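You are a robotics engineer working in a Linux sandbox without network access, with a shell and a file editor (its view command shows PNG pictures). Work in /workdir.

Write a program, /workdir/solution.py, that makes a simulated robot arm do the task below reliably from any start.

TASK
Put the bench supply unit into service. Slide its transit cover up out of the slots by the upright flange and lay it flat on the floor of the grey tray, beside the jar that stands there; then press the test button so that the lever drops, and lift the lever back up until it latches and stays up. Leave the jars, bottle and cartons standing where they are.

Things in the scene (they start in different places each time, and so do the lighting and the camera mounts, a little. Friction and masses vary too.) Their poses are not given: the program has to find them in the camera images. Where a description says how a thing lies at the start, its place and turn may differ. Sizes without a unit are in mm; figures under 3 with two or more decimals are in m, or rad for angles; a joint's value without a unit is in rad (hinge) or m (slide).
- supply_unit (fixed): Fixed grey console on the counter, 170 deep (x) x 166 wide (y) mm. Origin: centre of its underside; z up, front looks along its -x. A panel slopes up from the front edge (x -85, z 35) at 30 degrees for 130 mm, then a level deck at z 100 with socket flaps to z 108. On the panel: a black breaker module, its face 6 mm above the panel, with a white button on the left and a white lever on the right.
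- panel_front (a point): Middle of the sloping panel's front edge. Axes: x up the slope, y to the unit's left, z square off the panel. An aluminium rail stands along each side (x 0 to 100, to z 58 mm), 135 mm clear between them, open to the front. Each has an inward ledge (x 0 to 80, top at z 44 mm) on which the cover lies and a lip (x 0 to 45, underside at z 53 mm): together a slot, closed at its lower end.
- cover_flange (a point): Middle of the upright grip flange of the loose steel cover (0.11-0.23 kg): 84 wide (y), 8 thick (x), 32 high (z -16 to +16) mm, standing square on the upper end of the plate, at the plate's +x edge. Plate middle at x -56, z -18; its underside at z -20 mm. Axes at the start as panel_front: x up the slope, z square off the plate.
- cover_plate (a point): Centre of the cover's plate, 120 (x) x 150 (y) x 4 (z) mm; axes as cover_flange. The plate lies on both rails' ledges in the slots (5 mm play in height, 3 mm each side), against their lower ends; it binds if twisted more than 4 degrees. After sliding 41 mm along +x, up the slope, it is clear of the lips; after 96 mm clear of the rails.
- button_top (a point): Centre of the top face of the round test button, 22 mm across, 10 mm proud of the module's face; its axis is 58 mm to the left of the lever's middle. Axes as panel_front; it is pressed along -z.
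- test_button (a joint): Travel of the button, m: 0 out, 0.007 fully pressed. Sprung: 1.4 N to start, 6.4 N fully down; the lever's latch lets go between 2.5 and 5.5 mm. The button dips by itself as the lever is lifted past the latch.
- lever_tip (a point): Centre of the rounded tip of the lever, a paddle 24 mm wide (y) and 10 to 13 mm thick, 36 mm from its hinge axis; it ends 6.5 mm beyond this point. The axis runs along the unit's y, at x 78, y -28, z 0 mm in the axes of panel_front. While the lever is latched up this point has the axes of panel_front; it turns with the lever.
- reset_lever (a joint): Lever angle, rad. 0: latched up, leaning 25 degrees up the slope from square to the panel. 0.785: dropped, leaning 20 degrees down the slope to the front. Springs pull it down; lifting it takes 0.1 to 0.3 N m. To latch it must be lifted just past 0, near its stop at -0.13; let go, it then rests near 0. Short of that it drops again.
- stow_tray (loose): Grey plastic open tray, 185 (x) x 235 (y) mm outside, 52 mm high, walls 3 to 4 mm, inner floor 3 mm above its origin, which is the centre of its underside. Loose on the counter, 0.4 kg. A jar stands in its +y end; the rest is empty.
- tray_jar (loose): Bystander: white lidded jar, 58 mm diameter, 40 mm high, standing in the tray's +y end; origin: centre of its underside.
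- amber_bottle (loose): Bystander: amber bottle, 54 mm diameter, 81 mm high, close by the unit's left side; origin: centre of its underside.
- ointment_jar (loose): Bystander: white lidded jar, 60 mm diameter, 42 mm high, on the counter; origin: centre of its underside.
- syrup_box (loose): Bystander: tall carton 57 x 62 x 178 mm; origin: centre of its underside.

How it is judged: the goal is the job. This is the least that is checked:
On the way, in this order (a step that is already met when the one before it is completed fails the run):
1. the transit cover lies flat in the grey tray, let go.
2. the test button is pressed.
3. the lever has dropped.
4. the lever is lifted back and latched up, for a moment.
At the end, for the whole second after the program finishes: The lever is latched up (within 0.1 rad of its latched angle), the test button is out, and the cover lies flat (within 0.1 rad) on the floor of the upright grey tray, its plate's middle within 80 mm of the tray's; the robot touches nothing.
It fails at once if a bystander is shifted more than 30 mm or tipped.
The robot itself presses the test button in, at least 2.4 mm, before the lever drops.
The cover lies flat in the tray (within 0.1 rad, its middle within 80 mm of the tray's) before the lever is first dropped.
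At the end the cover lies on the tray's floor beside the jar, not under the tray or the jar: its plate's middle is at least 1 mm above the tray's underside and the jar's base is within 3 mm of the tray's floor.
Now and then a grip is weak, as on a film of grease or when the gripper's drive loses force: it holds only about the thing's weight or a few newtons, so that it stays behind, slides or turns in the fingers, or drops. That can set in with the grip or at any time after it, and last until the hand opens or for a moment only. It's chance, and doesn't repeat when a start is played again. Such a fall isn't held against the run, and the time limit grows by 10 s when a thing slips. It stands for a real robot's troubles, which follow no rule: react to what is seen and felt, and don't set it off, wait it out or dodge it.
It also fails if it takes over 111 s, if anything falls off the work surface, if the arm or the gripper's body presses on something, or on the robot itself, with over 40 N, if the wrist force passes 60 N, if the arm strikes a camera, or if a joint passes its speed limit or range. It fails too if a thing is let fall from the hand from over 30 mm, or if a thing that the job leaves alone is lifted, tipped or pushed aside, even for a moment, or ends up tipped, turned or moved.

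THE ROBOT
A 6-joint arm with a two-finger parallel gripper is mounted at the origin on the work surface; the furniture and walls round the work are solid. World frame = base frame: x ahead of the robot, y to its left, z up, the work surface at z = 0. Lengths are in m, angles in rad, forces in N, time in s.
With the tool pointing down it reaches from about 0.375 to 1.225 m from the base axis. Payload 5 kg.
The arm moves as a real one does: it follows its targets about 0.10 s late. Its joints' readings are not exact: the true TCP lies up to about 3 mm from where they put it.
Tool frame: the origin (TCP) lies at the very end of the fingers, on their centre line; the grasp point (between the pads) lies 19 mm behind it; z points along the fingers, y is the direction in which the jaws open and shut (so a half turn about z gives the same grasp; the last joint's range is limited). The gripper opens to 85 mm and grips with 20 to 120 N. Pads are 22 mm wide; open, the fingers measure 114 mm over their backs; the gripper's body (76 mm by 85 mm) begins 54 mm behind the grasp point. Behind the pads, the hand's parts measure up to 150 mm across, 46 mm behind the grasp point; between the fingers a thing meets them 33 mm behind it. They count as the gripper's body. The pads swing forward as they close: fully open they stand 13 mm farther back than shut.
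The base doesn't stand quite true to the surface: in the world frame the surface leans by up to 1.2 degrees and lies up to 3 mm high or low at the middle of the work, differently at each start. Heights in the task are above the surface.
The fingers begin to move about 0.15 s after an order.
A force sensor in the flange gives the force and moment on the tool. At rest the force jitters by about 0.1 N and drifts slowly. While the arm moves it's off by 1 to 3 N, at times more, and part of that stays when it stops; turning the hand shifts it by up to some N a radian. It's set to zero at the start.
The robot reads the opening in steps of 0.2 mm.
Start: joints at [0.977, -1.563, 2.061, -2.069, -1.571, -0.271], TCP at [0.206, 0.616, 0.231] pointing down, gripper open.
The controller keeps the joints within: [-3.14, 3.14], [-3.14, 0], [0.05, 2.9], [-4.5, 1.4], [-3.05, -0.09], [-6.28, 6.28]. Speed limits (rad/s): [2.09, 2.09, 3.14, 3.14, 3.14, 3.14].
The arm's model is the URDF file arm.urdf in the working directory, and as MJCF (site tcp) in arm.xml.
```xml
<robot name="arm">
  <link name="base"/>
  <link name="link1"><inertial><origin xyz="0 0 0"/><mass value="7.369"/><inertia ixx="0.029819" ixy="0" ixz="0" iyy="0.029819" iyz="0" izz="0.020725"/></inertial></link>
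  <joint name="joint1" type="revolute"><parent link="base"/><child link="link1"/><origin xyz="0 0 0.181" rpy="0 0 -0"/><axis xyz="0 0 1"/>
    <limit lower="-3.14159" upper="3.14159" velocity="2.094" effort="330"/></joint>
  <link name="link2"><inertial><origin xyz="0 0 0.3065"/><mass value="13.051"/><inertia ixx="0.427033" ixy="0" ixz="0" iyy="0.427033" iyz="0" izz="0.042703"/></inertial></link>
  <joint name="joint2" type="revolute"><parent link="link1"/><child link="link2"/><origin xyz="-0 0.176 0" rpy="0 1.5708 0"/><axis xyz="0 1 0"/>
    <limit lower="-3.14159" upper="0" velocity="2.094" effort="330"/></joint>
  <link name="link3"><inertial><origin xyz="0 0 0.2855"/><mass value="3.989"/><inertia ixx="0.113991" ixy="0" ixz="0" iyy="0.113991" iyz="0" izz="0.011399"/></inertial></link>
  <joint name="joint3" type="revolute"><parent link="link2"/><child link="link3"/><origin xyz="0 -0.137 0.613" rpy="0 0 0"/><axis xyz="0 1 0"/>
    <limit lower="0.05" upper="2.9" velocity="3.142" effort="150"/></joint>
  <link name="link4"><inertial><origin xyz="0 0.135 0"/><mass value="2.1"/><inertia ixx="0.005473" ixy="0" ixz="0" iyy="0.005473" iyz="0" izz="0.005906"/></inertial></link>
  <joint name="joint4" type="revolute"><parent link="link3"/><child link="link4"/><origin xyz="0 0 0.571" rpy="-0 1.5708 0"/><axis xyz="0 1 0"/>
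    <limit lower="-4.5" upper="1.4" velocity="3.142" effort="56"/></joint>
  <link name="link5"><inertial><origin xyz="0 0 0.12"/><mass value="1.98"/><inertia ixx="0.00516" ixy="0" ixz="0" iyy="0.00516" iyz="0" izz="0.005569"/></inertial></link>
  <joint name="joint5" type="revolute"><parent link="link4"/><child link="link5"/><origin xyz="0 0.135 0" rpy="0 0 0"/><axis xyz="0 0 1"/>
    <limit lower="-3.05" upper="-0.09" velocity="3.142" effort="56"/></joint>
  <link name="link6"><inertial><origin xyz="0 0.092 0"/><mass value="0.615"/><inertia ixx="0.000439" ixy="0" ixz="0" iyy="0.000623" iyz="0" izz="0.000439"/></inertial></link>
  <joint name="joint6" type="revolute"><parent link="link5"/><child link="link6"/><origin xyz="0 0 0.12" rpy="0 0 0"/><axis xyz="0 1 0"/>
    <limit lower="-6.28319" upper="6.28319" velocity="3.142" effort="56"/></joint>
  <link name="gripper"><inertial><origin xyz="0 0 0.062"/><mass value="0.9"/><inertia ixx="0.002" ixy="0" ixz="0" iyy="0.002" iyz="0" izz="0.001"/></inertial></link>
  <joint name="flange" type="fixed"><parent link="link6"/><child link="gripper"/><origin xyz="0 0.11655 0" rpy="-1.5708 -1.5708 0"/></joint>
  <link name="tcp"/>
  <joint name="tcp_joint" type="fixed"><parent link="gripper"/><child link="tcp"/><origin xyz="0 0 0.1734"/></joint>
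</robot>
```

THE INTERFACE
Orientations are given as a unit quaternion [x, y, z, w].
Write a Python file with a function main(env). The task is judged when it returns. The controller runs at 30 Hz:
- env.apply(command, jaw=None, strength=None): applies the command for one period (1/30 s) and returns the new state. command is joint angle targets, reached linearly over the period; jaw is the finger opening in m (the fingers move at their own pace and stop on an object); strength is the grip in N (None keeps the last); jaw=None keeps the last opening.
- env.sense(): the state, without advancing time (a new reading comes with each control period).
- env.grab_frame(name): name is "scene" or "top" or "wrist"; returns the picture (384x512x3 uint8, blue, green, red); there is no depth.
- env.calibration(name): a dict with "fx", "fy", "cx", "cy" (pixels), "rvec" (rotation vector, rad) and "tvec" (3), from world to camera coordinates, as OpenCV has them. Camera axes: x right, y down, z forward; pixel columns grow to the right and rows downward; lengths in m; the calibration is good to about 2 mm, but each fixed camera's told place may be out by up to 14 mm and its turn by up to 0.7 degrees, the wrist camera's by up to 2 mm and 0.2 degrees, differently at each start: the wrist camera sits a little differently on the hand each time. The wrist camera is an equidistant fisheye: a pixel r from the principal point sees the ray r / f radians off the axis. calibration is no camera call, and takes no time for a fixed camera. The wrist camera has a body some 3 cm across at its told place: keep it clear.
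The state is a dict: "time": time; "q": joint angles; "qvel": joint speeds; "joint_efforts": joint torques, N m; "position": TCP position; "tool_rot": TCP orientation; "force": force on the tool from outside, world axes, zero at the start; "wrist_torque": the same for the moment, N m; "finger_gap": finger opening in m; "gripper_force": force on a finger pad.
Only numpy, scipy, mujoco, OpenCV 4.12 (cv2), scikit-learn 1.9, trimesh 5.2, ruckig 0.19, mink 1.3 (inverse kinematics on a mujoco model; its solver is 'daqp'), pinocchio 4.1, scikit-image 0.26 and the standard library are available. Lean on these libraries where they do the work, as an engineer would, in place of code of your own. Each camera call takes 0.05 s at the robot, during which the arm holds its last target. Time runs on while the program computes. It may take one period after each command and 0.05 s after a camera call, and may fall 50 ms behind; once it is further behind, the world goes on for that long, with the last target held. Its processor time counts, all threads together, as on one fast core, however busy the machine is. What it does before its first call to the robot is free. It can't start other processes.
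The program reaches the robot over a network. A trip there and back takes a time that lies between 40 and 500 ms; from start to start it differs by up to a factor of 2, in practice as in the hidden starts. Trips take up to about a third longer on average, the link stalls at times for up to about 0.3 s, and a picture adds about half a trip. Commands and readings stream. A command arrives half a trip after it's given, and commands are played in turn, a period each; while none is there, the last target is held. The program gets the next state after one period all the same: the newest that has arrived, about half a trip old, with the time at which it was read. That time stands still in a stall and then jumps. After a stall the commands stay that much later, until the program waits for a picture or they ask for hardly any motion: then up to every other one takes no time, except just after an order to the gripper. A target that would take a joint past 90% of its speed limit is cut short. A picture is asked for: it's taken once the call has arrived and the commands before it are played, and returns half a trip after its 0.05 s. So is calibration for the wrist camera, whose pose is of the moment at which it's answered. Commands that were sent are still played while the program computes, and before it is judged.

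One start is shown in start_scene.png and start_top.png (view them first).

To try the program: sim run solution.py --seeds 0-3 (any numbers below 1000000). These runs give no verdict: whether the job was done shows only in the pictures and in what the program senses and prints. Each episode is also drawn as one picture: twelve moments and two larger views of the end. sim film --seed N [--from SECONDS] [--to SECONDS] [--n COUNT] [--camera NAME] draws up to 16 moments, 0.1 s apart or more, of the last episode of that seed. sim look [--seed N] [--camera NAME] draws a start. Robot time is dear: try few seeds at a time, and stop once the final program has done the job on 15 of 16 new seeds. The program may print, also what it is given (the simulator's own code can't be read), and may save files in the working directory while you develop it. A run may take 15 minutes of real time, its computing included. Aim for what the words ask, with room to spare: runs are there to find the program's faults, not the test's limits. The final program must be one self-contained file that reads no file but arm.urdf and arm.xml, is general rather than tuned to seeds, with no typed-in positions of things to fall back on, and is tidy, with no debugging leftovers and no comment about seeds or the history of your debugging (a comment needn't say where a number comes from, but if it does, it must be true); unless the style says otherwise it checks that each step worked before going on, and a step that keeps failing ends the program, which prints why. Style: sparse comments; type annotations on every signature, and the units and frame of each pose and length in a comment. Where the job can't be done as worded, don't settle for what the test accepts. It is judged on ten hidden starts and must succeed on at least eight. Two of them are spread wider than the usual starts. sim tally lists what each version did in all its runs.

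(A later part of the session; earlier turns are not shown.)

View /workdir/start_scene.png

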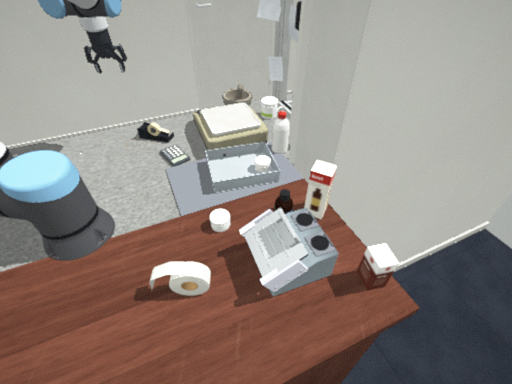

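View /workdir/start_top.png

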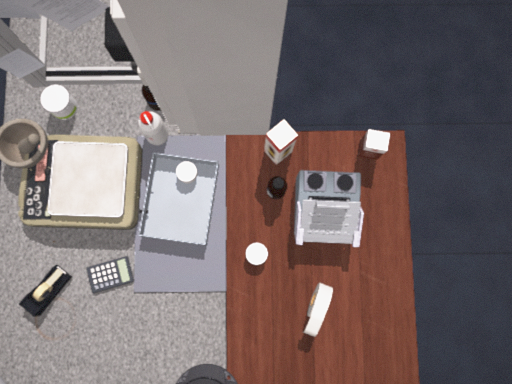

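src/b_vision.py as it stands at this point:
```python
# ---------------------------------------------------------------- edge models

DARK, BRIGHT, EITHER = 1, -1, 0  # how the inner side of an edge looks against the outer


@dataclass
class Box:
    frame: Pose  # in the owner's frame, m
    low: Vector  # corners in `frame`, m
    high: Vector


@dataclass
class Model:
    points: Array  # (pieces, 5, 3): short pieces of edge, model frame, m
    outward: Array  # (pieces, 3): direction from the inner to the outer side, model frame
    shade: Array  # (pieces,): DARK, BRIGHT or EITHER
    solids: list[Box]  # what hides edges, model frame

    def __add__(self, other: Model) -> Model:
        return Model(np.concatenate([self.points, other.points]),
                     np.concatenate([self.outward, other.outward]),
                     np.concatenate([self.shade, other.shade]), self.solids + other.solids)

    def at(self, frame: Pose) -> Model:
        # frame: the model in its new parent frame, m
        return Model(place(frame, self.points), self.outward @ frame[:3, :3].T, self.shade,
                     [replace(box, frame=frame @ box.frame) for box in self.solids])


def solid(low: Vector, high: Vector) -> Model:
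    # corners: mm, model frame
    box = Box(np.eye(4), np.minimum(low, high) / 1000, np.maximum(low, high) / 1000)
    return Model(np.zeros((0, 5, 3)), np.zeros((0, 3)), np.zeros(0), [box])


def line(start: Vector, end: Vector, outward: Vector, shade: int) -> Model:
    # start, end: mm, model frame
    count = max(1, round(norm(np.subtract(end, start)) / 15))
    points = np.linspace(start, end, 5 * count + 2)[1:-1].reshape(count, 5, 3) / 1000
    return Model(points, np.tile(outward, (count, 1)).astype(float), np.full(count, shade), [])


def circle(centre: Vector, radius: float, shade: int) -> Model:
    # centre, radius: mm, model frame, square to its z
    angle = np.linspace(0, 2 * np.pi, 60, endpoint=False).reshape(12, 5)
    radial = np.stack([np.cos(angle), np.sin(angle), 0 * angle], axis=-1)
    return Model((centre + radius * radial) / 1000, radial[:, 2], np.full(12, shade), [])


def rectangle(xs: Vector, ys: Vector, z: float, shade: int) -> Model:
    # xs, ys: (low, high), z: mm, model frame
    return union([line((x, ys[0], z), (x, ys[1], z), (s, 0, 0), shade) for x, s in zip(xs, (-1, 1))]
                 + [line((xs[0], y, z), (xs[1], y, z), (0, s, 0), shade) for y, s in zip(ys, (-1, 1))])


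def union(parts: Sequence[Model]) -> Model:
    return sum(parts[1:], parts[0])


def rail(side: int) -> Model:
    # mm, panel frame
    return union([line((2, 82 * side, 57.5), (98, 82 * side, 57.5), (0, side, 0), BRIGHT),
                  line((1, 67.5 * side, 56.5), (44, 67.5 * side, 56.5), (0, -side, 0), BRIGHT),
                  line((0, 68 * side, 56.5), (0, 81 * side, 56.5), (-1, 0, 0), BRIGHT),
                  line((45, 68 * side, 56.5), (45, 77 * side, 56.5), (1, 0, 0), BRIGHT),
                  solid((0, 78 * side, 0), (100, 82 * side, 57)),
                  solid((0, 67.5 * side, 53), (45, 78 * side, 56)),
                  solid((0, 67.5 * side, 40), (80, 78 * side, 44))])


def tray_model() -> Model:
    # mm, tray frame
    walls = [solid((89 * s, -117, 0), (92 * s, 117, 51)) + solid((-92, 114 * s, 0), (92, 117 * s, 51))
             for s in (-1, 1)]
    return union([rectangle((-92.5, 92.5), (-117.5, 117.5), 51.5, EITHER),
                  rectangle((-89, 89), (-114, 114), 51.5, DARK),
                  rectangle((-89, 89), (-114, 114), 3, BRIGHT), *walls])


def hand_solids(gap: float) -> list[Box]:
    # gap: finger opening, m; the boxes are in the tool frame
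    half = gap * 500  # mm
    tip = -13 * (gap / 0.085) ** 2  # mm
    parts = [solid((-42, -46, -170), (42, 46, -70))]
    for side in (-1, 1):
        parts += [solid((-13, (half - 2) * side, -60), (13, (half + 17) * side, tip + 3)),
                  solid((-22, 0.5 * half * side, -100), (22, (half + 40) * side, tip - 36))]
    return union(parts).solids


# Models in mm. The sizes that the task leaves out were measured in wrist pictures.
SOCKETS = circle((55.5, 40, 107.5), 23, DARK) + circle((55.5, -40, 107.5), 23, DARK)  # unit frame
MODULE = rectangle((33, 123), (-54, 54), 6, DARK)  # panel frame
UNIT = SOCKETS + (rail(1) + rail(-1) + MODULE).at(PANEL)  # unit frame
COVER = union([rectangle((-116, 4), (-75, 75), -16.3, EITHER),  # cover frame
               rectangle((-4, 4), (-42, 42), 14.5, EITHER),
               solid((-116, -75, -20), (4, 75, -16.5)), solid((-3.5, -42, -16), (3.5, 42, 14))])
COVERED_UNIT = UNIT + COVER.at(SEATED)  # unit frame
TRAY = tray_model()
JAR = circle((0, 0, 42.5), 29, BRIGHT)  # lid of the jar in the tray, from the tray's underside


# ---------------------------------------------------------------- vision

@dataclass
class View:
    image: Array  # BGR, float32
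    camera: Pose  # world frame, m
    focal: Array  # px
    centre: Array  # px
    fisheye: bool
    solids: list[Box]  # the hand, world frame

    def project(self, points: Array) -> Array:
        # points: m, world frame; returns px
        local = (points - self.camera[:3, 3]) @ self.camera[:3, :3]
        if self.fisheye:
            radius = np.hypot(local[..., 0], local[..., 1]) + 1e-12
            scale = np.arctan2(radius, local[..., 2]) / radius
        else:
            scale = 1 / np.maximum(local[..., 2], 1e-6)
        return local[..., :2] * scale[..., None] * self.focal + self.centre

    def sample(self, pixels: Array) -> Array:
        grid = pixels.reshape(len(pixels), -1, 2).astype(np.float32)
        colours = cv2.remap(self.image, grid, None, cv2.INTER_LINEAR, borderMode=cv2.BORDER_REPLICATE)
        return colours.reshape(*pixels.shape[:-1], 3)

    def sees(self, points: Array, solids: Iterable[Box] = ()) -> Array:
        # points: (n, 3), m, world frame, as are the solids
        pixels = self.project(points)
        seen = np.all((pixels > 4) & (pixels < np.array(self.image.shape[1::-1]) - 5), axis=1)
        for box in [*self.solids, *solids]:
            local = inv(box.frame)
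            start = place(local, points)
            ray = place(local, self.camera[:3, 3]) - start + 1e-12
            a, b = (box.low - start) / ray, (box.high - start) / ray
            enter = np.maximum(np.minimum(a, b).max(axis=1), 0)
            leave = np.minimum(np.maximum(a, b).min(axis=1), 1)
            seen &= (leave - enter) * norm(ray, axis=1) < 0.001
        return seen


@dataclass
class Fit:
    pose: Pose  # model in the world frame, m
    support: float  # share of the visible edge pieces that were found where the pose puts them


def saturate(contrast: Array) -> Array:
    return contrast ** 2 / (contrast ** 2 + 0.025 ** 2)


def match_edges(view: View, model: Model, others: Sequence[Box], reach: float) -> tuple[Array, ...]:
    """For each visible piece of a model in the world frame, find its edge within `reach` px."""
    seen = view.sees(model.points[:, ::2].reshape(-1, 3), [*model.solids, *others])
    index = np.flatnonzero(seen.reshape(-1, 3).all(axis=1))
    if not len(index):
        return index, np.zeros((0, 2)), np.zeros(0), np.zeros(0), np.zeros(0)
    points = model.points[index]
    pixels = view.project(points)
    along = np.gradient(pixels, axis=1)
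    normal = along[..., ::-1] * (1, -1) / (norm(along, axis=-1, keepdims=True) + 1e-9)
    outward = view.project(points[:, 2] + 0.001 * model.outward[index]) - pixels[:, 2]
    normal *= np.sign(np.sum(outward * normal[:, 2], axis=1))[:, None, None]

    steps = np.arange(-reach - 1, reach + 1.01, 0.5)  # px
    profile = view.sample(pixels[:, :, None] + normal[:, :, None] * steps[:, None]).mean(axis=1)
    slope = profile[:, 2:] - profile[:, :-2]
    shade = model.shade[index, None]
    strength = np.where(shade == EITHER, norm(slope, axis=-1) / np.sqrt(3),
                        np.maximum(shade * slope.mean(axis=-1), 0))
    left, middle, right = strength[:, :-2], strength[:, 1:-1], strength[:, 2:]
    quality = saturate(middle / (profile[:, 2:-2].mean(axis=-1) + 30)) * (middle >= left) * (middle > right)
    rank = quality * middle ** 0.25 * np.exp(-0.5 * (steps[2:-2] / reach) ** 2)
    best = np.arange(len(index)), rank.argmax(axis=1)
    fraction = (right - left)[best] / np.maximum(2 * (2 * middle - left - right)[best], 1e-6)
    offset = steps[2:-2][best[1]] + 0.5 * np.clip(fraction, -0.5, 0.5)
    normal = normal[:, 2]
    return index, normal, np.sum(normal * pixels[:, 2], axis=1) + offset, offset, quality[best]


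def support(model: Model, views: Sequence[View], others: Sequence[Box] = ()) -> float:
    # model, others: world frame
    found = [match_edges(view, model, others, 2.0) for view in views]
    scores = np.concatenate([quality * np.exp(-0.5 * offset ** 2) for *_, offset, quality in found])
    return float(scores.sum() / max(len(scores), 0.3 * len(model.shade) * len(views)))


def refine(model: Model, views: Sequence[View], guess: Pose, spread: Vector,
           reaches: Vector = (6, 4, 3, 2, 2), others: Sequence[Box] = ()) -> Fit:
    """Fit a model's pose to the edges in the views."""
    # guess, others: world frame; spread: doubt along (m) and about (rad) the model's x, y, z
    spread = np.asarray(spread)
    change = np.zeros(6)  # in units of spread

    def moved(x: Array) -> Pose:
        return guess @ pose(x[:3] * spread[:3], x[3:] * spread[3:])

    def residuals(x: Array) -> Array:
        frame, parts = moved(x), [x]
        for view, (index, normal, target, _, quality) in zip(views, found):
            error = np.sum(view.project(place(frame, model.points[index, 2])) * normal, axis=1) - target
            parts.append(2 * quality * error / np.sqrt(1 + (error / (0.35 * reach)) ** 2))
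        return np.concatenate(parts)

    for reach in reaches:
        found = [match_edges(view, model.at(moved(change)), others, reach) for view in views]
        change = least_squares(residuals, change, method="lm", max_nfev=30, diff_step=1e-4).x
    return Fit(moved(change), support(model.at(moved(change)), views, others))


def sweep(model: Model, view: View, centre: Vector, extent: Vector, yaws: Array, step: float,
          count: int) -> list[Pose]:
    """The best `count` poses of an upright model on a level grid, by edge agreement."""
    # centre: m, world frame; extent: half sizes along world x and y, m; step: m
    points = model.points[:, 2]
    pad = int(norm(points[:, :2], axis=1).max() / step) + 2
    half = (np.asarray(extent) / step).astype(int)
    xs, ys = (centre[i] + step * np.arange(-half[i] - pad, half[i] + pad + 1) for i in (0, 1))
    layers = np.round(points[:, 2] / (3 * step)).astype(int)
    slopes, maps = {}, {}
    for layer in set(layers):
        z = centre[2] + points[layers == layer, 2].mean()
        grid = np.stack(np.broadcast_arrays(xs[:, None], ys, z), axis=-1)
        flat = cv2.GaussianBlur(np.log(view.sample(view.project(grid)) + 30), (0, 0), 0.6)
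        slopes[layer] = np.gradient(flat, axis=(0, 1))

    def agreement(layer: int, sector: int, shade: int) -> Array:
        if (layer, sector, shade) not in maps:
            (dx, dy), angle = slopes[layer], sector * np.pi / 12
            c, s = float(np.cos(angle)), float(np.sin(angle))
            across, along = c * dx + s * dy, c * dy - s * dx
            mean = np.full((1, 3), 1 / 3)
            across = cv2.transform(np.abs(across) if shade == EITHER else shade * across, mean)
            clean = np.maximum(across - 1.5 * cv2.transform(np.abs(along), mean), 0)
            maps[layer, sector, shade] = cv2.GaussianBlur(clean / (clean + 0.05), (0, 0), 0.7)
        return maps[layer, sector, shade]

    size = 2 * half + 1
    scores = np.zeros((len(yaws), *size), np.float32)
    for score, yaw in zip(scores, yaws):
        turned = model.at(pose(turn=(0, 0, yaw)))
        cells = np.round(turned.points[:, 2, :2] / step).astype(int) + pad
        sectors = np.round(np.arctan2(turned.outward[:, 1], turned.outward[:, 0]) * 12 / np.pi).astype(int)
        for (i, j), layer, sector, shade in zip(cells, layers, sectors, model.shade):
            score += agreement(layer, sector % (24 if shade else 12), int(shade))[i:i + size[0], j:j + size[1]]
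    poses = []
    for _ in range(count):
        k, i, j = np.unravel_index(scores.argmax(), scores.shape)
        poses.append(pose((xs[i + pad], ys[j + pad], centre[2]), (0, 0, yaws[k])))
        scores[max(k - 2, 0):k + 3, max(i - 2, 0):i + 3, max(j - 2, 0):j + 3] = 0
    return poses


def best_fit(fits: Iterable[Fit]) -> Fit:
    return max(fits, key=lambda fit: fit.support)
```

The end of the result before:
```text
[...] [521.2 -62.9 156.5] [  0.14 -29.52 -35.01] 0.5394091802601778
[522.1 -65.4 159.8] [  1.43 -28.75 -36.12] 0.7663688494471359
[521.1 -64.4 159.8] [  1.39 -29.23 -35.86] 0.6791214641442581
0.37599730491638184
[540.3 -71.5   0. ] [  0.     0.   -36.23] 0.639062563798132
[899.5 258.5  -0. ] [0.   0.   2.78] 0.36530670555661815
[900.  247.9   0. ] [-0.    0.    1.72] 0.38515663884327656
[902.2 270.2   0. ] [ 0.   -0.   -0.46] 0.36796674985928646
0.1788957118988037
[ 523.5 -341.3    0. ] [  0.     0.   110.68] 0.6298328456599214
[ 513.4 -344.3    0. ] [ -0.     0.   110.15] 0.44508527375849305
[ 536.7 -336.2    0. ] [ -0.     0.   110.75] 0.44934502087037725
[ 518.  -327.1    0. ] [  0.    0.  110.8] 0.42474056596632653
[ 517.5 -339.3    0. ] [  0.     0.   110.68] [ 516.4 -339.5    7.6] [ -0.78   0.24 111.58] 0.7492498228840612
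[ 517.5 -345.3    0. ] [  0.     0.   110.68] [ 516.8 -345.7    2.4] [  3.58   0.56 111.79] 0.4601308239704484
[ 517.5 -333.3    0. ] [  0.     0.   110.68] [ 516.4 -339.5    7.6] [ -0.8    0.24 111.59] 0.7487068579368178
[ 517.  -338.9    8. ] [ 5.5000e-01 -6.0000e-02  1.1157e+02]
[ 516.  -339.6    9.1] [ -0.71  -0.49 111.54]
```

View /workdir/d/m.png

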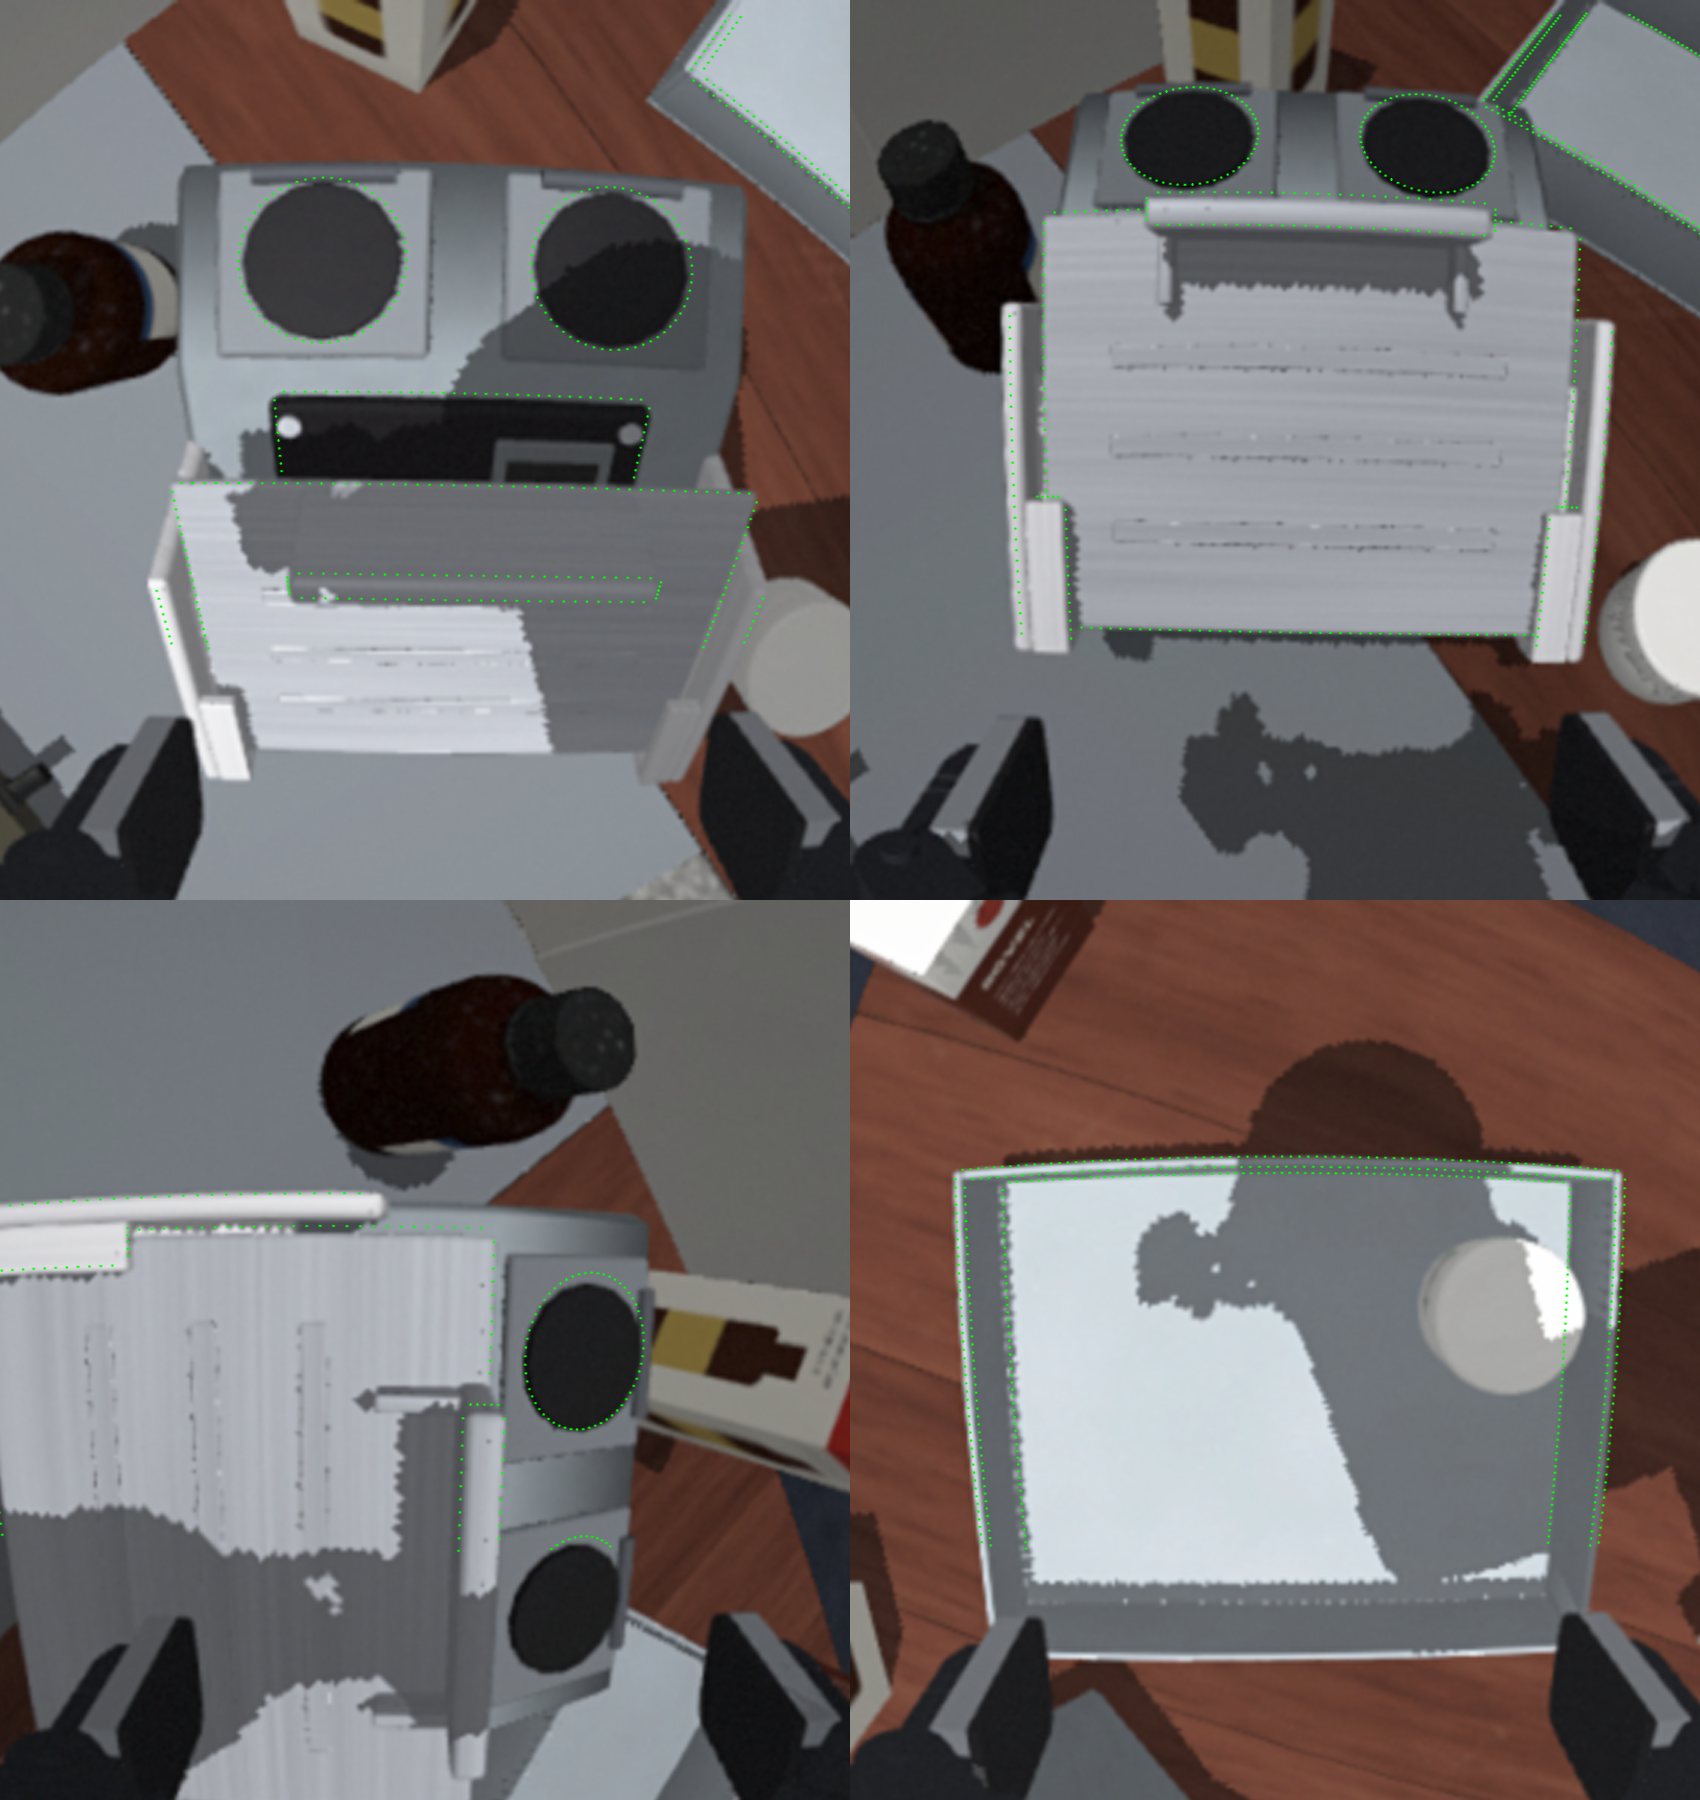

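```bash
cd /workdir; python - <<'E'
s=open('src/b_vision.py').read()
s=s.replace("""solid((-22, 0.5 * half * side, -100), (22, (half + 40) * side, tip - 36))]""","""solid((-16, half * side, -60), (16, (half + 36) * side, tip - 32)),
                  solid((-22, 0.5 * half * side, -100), (22, (half + 40) * side, tip - 46))]""").replace("solid((-42, -46, -170), (42, 46, -70))","solid((-39, -44, -170), (39, 44, -78))")
open('src/b_vision.py','w').write(s)
E
cat > d/t2.py <<'E'
exec(open('d/vis.py').read())
p=pickle.load(open('d/p1.pkl','rb'))[0][3:12];V=[mk(x) for x in p]
U=np.load('d/U0.npy')
names='sx sy sz sr mx my mz ry rz ly lz lx0 lx1 cx cy cz fw fz'.split()
x0=np.array([55.5,40,107.5,23,123,54,6,82,57.5,67.5,56.5,0,45,0,0,0,4,14.5])
def model(x):
    d=types.SimpleNamespace(**dict(zip(names,x)))
    def rl(side): return union([line((2, d.ry * side, d.rz), (98, d.ry * side, d.rz), (0, side, 0), BRIGHT),line((1, d.ly * side, d.lz), (44, d.ly * side, d.lz), (0, -side, 0), BRIGHT),line((d.lx0, 68 * side, d.lz), (d.lx0, 81 * side, d.lz), (-1, 0, 0), BRIGHT),line((d.lx1, 68 * side, d.lz), (d.lx1, 77 * side, d.lz), (1, 0, 0), BRIGHT)])
    m=circle((d.sx,d.sy,d.sz),d.sr,DARK)+circle((d.sx,-d.sy,d.sz),d.sr,DARK)+(rl(1)+rl(-1)+rectangle((33,d.mx),(-d.my,d.my),d.mz,DARK)).at(PANEL)+(rectangle((-116, 4), (-75, 75), -16.3, EITHER)+rectangle((-d.fw,d.fw),(-42,42),d.fz,EITHER)).at(SEATED@pose((0,d.cy/1e3,0)))
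    m.solids=COVERED_UNIT.solids;return m
for freef in (0,1):
  x=np.zeros(15+len(x0))
  def st(x):
    return model(x0+x[15:]).at(U@pose(x[:3]/1e3,x[3:6]/1e2)),[replace(v,camera=v.camera@pose(x[6:9]/1e3,x[9:12]/1e3),focal=v.focal+freef*x[12],centre=v.centre+freef*x[13:15]) for v in V]
  for reach in (3,2,2,2):
    m,vs=st(x);F=[match_edges(v,m,(),reach) for v in vs]
    def res(x):
        m,vs=st(x)
        return np.concatenate([x*.2]+[2*q*(np.sum(v.project(m.points[i,2])*n,1)-t) for v,(i,n,t,_,q) in zip(vs,F)])
    r=least_squares(res,x,loss='cauchy',f_scale=.7,x_scale=1);x=r.x
  print(x[:15].round(2),dict(zip(names,(x0+x[15:]).round(1).tolist())),r.cost,support(*st(x)))
m,vs=st(x)
tile([draw(vs[i],[m],3)[:1000,300:1200] for i in (1,2,4,8)],2)
E
python d/t2.py
```

View /workdir/d/m.png

```text
[ 2.32 -0.13 -1.99  0.26 -0.46 -1.1   0.01 -1.66  0.67  0.11  1.37  7.31
 -0.   -0.    0.  ] {'sx': 54.6, 'sy': 40.0, 'sz': 106.9, 'sr': 22.0, 'mx': 118.8, 'my': 56.2, 'mz': 3.3, 'ry': 83.7, 'rz': 58.0, 'ly': 67.7, 'lz': 58.4, 'lx0': -0.5, 'lx1': 44.0, 'cx': -0.0, 'cy': -0.0, 'cz': -0.0, 'fw': 3.6, 'fz': 16.7} 90.25747277305659 0.8732468831079409
[ 2.46 -0.09 -2.03  0.3  -0.53 -1.1   0.13 -0.99 -2.59 -2.11  0.27  7.28
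  3.89 -0.16  1.43] {'sx': 54.5, 'sy': 39.9, 'sz': 106.8, 'sr': 22.0, 'mx': 118.7, 'my': 56.2, 'mz': 3.4, 'ry': 83.7, 'rz': 57.6, 'ly': 67.7, 'lz': 58.2, 'lx0': -0.6, 'lx1': 43.8, 'cx': -0.0, 'cy': -0.0, 'cz': 0.0, 'fw': 3.6, 'fz': 16.9} 88.03448886798773 0.8758695636717245
```

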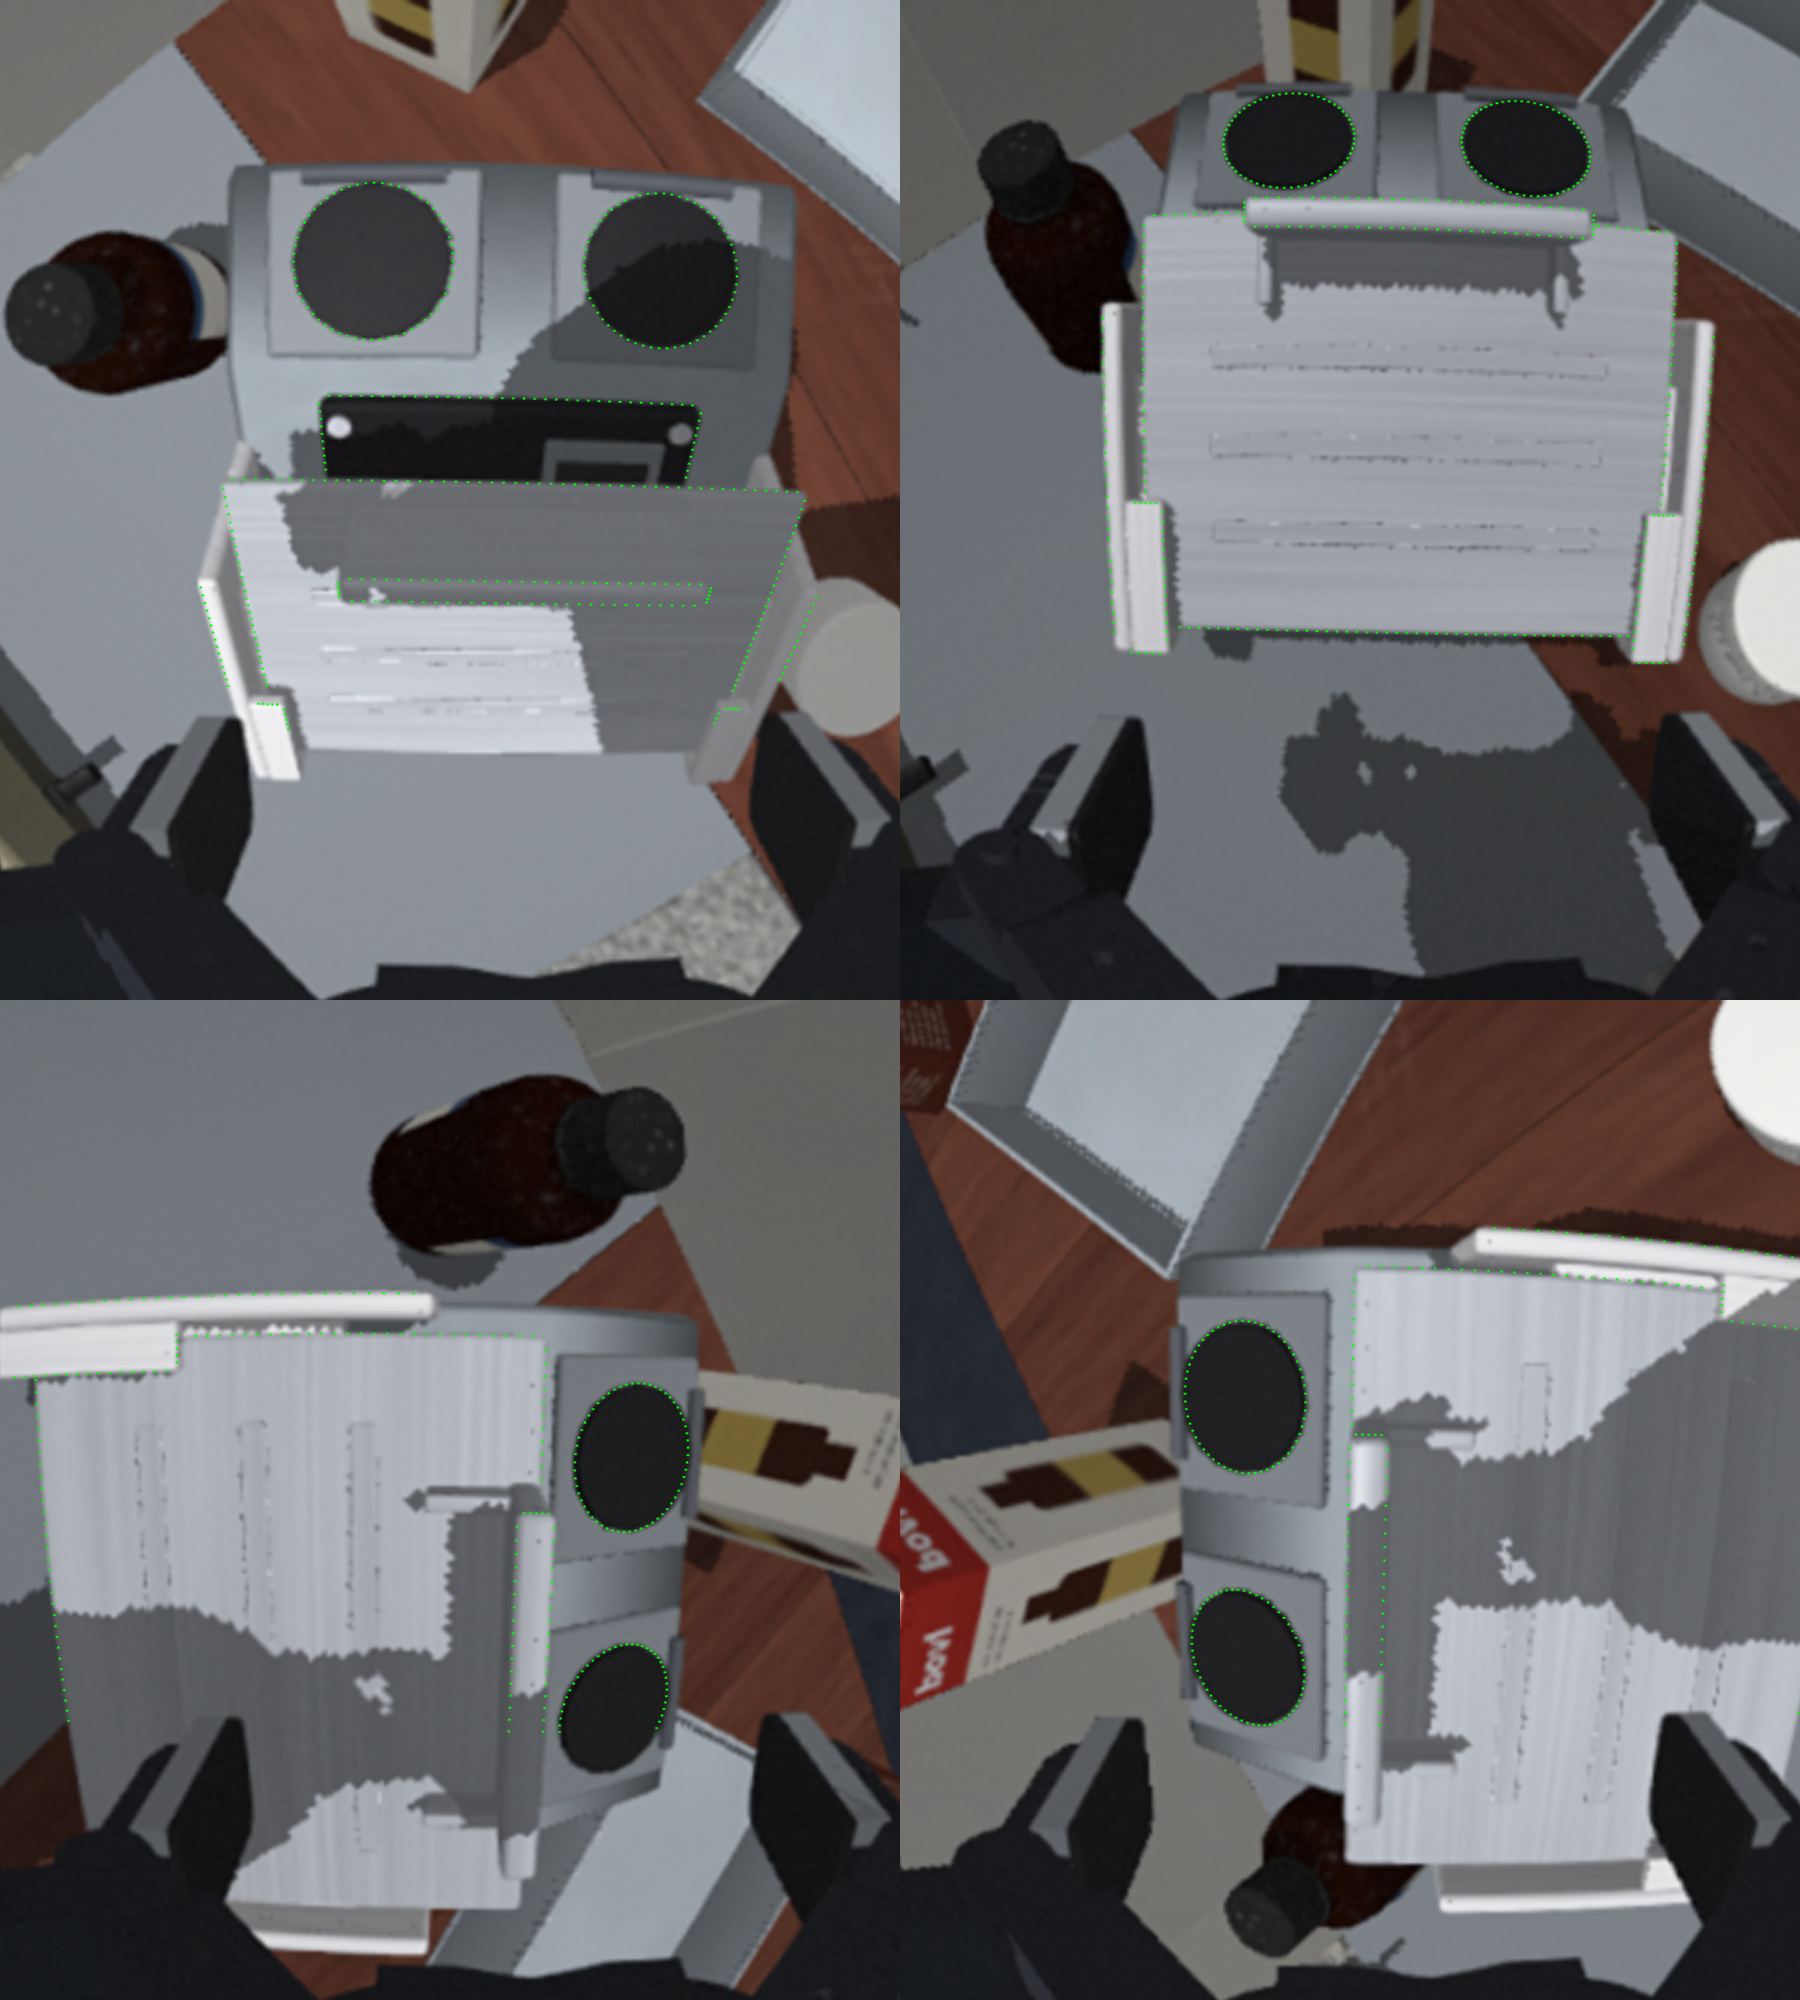

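```bash
cd /workdir; python - <<'E'
s=open('src/b_vision.py').read()
s=s.replace("(2, 82 * side, 57.5), (98, 82 * side, 57.5)","(2, 83.7 * side, 57.7), (98, 83.7 * side, 57.7)").replace("56.5)","58)").replace("(45, 68 * side, 58), (45, 77","(44.5, 68 * side, 58), (44.5, 77")
s=s.replace("(100, 82 * side, 57)","(100, 83 * side, 57)").replace("(45, 78 * side, 56)","(44, 78 * side, 57)")
s=s.replace("circle((55.5, 40, 107.5), 23, DARK) + circle((55.5, -40, 107.5), 23, DARK)","circle((54.7, 40, 107), 22, DARK) + circle((54.7, -40, 107), 22, DARK)")
s=s.replace("rectangle((33, 123), (-54, 54), 6, DARK)","rectangle((33, 119), (-56, 56), 4, DARK)").replace("rectangle((-4, 4), (-42, 42), 14.5, EITHER)","rectangle((-3.7, 3.7), (-42, 42), 15.7, EITHER)")
open('src/b_vision.py','w').write(s)
E
cat > src/c_robot.py <<'E'
# ---------------------------------------------------------------- robot

PERIOD = 1 / 30  # s
JOINT_SPEED = np.array([1.1, 1.1, 1.5, 1.5, 1.5, 2.2])  # rad/s
WRIST_RANGE = 5.5  # rad, of the last joint


def ramp(duration: float) -> Array:
    """Progress from 0 to 1 per period, smooth, no faster than 1 / duration."""
    duration = max(duration, 1e-3)
    request, profile = InputParameter(1), Trajectory(1)
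    request.target_position = [duration]
    request.max_velocity, request.max_acceleration, request.max_jerk = [1.0], [3.0], [20.0]
    Ruckig(1).calculate(request, profile)
    times = np.minimum(np.arange(PERIOD, profile.duration + PERIOD, PERIOD), profile.duration)
    return np.array([profile.at_time(t)[0][0] for t in times]) / duration


class Robot:
    def __init__(self, env: Any) -> None:
        self.model = mink.Configuration(mujoco.MjModel.from_xml_path("arm.xml"))
        self.task = mink.FrameTask("tcp", "site", position_cost=1.0, orientation_cost=1.0)
        self.env = env
        self.state = env.sense()
        self.joints = np.array(self.state["q"])  # last command, rad
        self.lenses = {name: env.calibration(name) for name in ("top", "wrist")}
        self.mount = inv(self.target) @ self.told_camera("wrist")  # camera in the tool frame, m

    def told_camera(self, name: str) -> Pose:
        lens = self.lenses[name]
        return inv(pose(np.ravel(lens["tvec"]), np.ravel(lens["rvec"])))

    def forward(self, joints: Array) -> Pose:
        self.model.update(joints)
        return self.model.get_transform_frame_to_world("tcp", "site").as_matrix()

    def inverse(self, tool: Pose, joints: Array) -> Array:
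        # tool: world frame, m; joints: where the search starts, rad
        self.model.update(joints)
        self.task.set_target(mink.SE3.from_matrix(tool))
        for _ in range(60):
            if np.abs(self.task.compute_error(self.model)).max() < 1e-5:
                return self.model.q.copy()
            change = mink.solve_ik(self.model, [self.task], 1.0, "daqp", 1e-6, limits=[])
            self.model.integrate_inplace(change / max(1.0, np.abs(change).max() / 0.3), 1.0)
        raise Failure(f"the tool cannot reach {tool[:3, 3].round(3)}")

    @property
    def target(self) -> Pose:
        return self.forward(self.joints)  # commanded tool pose, world frame, m

    @property
    def tool(self) -> Pose:
        return self.forward(self.state["q"])  # measured tool pose, world frame, m

    @property
    def gap(self) -> float:
        return self.state["finger_gap"]  # m

    def step(self, joints: Array, jaw: float | None = None, strength: float | None = None) -> None:
        self.joints = joints
        self.state = self.env.apply(joints, jaw, strength)

    def wait(self, duration: float) -> None:
        for _ in range(round(duration / PERIOD)):
            self.step(self.joints)

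    def settle(self) -> Array:
        """Wait until the readings show the arm at rest on its target; returns the force, world frame."""
        forces = []
        for _ in range(60):
            self.step(self.joints)
            if np.abs(self.state["q"] - self.joints).max() < 1e-3 and np.abs(self.state["qvel"]).max() < 0.015:
                forces.append(self.state["force"])
            if len(forces) == 4:
                return np.mean(forces[1:], axis=0)
        return np.array(self.state["force"])

    def order_jaw(self, opening: float, strength: float | None = None) -> None:
        self.step(self.joints, opening, strength)  # opening: m

    def travel(self, goal: Pose) -> None:
        """Move through free space, straight in the joints."""
        # goal: tool pose, world frame, m
        start, guess = self.joints, self.joints.copy()
        here = self.target
        swing = np.arctan2(goal[1, 3], goal[0, 3]) - np.arctan2(here[1, 3], here[0, 3])
        guess[0] += swing
        guess[5] += (swing + yaw_of(here) - yaw_of(goal) + np.pi) % (2 * np.pi) - np.pi
        end = self.inverse(goal, guess)
        if abs(end[5]) > WRIST_RANGE:
            end[5] -= np.copysign(2 * np.pi, end[5])
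        for u in ramp(max(np.max(np.abs(end - start) / JOINT_SPEED), 0.3)):
            self.step(start + u * (end - start))

    def move(self, goal: Pose, speed: float, stop: Callable[[], bool] | None = None,
             pivot: Vector = (0, 0, 0)) -> bool:
        """Move `pivot` along a straight line; returns False if `stop` ended the move."""
        # goal: tool pose, world frame, m; speed: m/s; pivot: tool frame, m
        start, end = self.target @ pose(pivot), goal @ pose(pivot)
        shift, turn = end[:3, 3] - start[:3, 3], turn_of(inv(start) @ end)
        if abs(self.joints[5] + turn[2]) > WRIST_RANGE and self.joints[5] * turn[2] > 0:
            turn *= 1 - 2 * np.pi / norm(turn)
        for u in ramp(max(norm(shift) / speed, norm(turn) / 1.5)):
            tool = shifted(start, u * shift) @ pose(turn=u * turn) @ inv(pose(pivot))
            self.step(self.inverse(tool, self.joints))
            if stop is not None and stop():
                return False
        return True

    def probe(self, goal: Pose, stop: Callable[[], bool], lead: float) -> bool:
        """Creep towards `goal` until `stop`, then return to where that was felt; False if it never was.

        The command stays within `lead` of the measured position, which bounds the overshoot
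        however late the readings come.
        """
        # goal: tool pose, world frame, m; lead: m
        start = self.target
        shift = goal[:3, 3] - start[:3, 3]
        length, sent = norm(shift), 0.0
        direction = shift / length
        for _ in range(round((length / lead + 2) / PERIOD)):
            reached = (self.tool[:3, 3] - start[:3, 3]) @ direction
            if stop():
                self.move(shifted(start, min(reached, sent) * direction), 0.02)
                return True
            if reached > length - 0.0003:
                break
            sent = np.clip(reached + lead, sent, min(sent + 4 * lead * PERIOD, length))
            self.step(self.inverse(shifted(start, sent * direction), self.joints))
        return False

    def look(self, name: str = "wrist") -> View:
        on_hand = name == "wrist"
        self.wait(0.3 if on_hand else 0)
        image = cv2.GaussianBlur(self.env.grab_frame(name).astype(np.float32), (0, 0), 0.6)
        self.state = self.env.sense()
        lens, tool = self.lenses[name], self.tool
        return View(image, tool @ self.mount if on_hand else self.told_camera(name),
                    np.array([lens["fx"], lens["fy"]]), np.array([lens["cx"], lens["cy"]]), on_hand,
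                    [replace(box, frame=tool) for box in hand_solids(self.gap)] if on_hand else [])


E
cat > d/hook.py <<'E'

import pickle as _pk, os as _os
_LOG=dict(views=[],steps=[],notes=[])
_look=Robot.look;_step=Robot.step
def _l(self,name='wrist'):
    v=_look(self,name);_LOG['views'].append(dict(t=self.state['time'],image=v.image.round().astype('u1'),camera=v.camera,focal=v.focal,centre=v.centre,fisheye=v.fisheye,tool=self.tool,gap=self.gap,lag=norm((self.tool-self.target)[:3,3])));return v
def _s(self,joints,jaw=None,strength=None):
    _step(self,joints,jaw,strength);_LOG['steps'].append((joints,self.state))
Robot.look=_l;Robot.step=_s
def note(*a):
    f=lambda x: f"{(x[:3,3]*1e3).round(1)}{Rotation.from_matrix(x[:3,:3]).as_euler('xyz',degrees=True).round(1)}" if getattr(x,'shape',0)==(4,4) else f"{f(x.pose)} s={x.support:.2f}" if isinstance(x,Fit) else str(np.round(x,4)) if isinstance(x,(float,np.ndarray)) else str(x)
    t=_LOG['steps'][-1][1]['time'] if _LOG['steps'] else 0
    print(f'{t:5.1f}',*map(f,a));_LOG['notes'].append((t,len(_LOG['views']),[x.pose if isinstance(x,Fit) else x for x in a]))
_main=main
def main(env):
    try:_main(env)
    finally:
        import time as _t
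        k=int(_LOG['views'][0]['focal'][0]*1000)
        _pk.dump(_LOG,open(f'd/log_{k}.pkl','wb'));print('log',k)
E
cat > d/x2.py <<'E'
def main(env):
    r=Robot(env);r.look('top')
    U=pose((.5322,-.0693,.008),(0,0,np.radians(-36.5)));Tr=pose((.5165,-.3395,.007),(0,0,np.radians(111.5)))
    r.move(shifted(r.target,(0,0,.1)),.3);r.order_jaw(.085)
    r.travel(U@facing((-.03,0,.24),0));v=[r.look()]
    G=lambda C,z=0,x=0:C@facing((x,0,-.011+z),np.pi/2)
    r.travel(G(U@SEATED,.08,-.02));v.append(r.look())
    f=refine(COVERED_UNIT,v,U,(.01,.01,.01,.012,.012,.05));note(f);U=f.pose;C=U@SEATED
    r.order_jaw(.035);r.move(G(C,.04,.002),.15);r.move(G(C,0,.002),.08);f0=r.settle();note('close',f0)
    r.order_jaw(0,80);r.wait(1.5);note(r.gap,r.state['gripper_force'],r.state['force']-f0);r.look()
    r.move(G(C,.002,.004),.02);note(r.settle()-f0)
    r.move(G(C,.002,.052),.04);note(r.settle()-f0)
    r.move(G(C,.04,.052),.1);note(r.settle()-f0);v=r.look()
    f=refine(COVER,[v],r.tool@inv(G(np.eye(4))),(.005,.005,.005,.05,.05,.05));note('in hand',inv(r.tool)@f.pose,f.support)
    D=Tr@pose((0,.014,.023),(0,0,np.pi/2))
    r.move(shifted(r.target,(0,0,.05)),.2)
    r.move(G(D,.2),.3,pivot=(0,.056,0));r.look()
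    r.move(G(D,.07),.2);v=r.look();f=refine(COVER,[v],r.tool@inv(G(np.eye(4))),(.005,.005,.005,.05,.05,.05));note('in hand',inv(r.tool)@f.pose,f.support)
    r.move(G(D,.008),.08);f0=r.settle();note('probe')
    note(r.probe(G(D,-.012),lambda:norm(r.state['force']-f0)>8,.001),inv(G(D))@r.tool,r.settle()-f0)
    r.order_jaw(.022);r.wait(1);r.move(G(D,.08),.1);r.order_jaw(.085);r.move(G(D,.18),.2);r.look()
    r.move(G(D,.23),.2);P=U@PANEL
    r.travel(P@facing((.07,0,.17),np.pi/2));r.look()
    r.travel(P@facing((.07,-.04,.11),np.pi/2));r.look()
    r.travel(P@facing((.02,0,.11),0));r.look()
    r.travel(U@facing((-.04,0,.18),0));r.look()
    r.travel(P@facing((.07,0,.11),-np.pi/2));r.look()
    r.order_jaw(0);r.wait(1.2);r.look()
    note('U',U)
E
cat src/[a-c]_*.py d/x2.py d/hook.py > p2.py; sim run p2.py --seeds 0
```

```text
seed 0: ran (48.18 s, 0.09 s of it while the program computed)
  peaks (forces smoothed over 0.04 s; joint_speed as a share of its limit): {'wrist_N': 45.26, 'joint_speed': 0.7}
  printed:
      5.9 [531.7 -69.2  10.3][  0.9   0.4 -36.1] s=0.72
      9.2 close [ 1.1778 -1.0832 -0.1722]
     10.7 0.0079 5.0678 [-0.8176  1.1615 -0.3244]
     12.8 [-0.3398  1.5016 -1.4095]
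     15.0 [-0.3786  1.1179 -1.5146]
     16.5 [ 0.0252  0.2012 -2.0482]
     16.8 in hand [-2.2 -0.7 -3.8][-179.    -1.4   91.5] 0.8131
     22.5 in hand [-1.9 -0.4 -8.5][179.4   0.2  89.8] 0.8064
     25.2 probe
     29.2 True [-0.  0. -3.][-0.  0. -0.] [-4.6556  3.5075  9.8819]
     46.0 U [531.7 -69.2  10.3][  0.9   0.4 -36.1]
    log 498620
seed 0 drawn, picture: /workdir/pics/film_3_0.png
1 run
```

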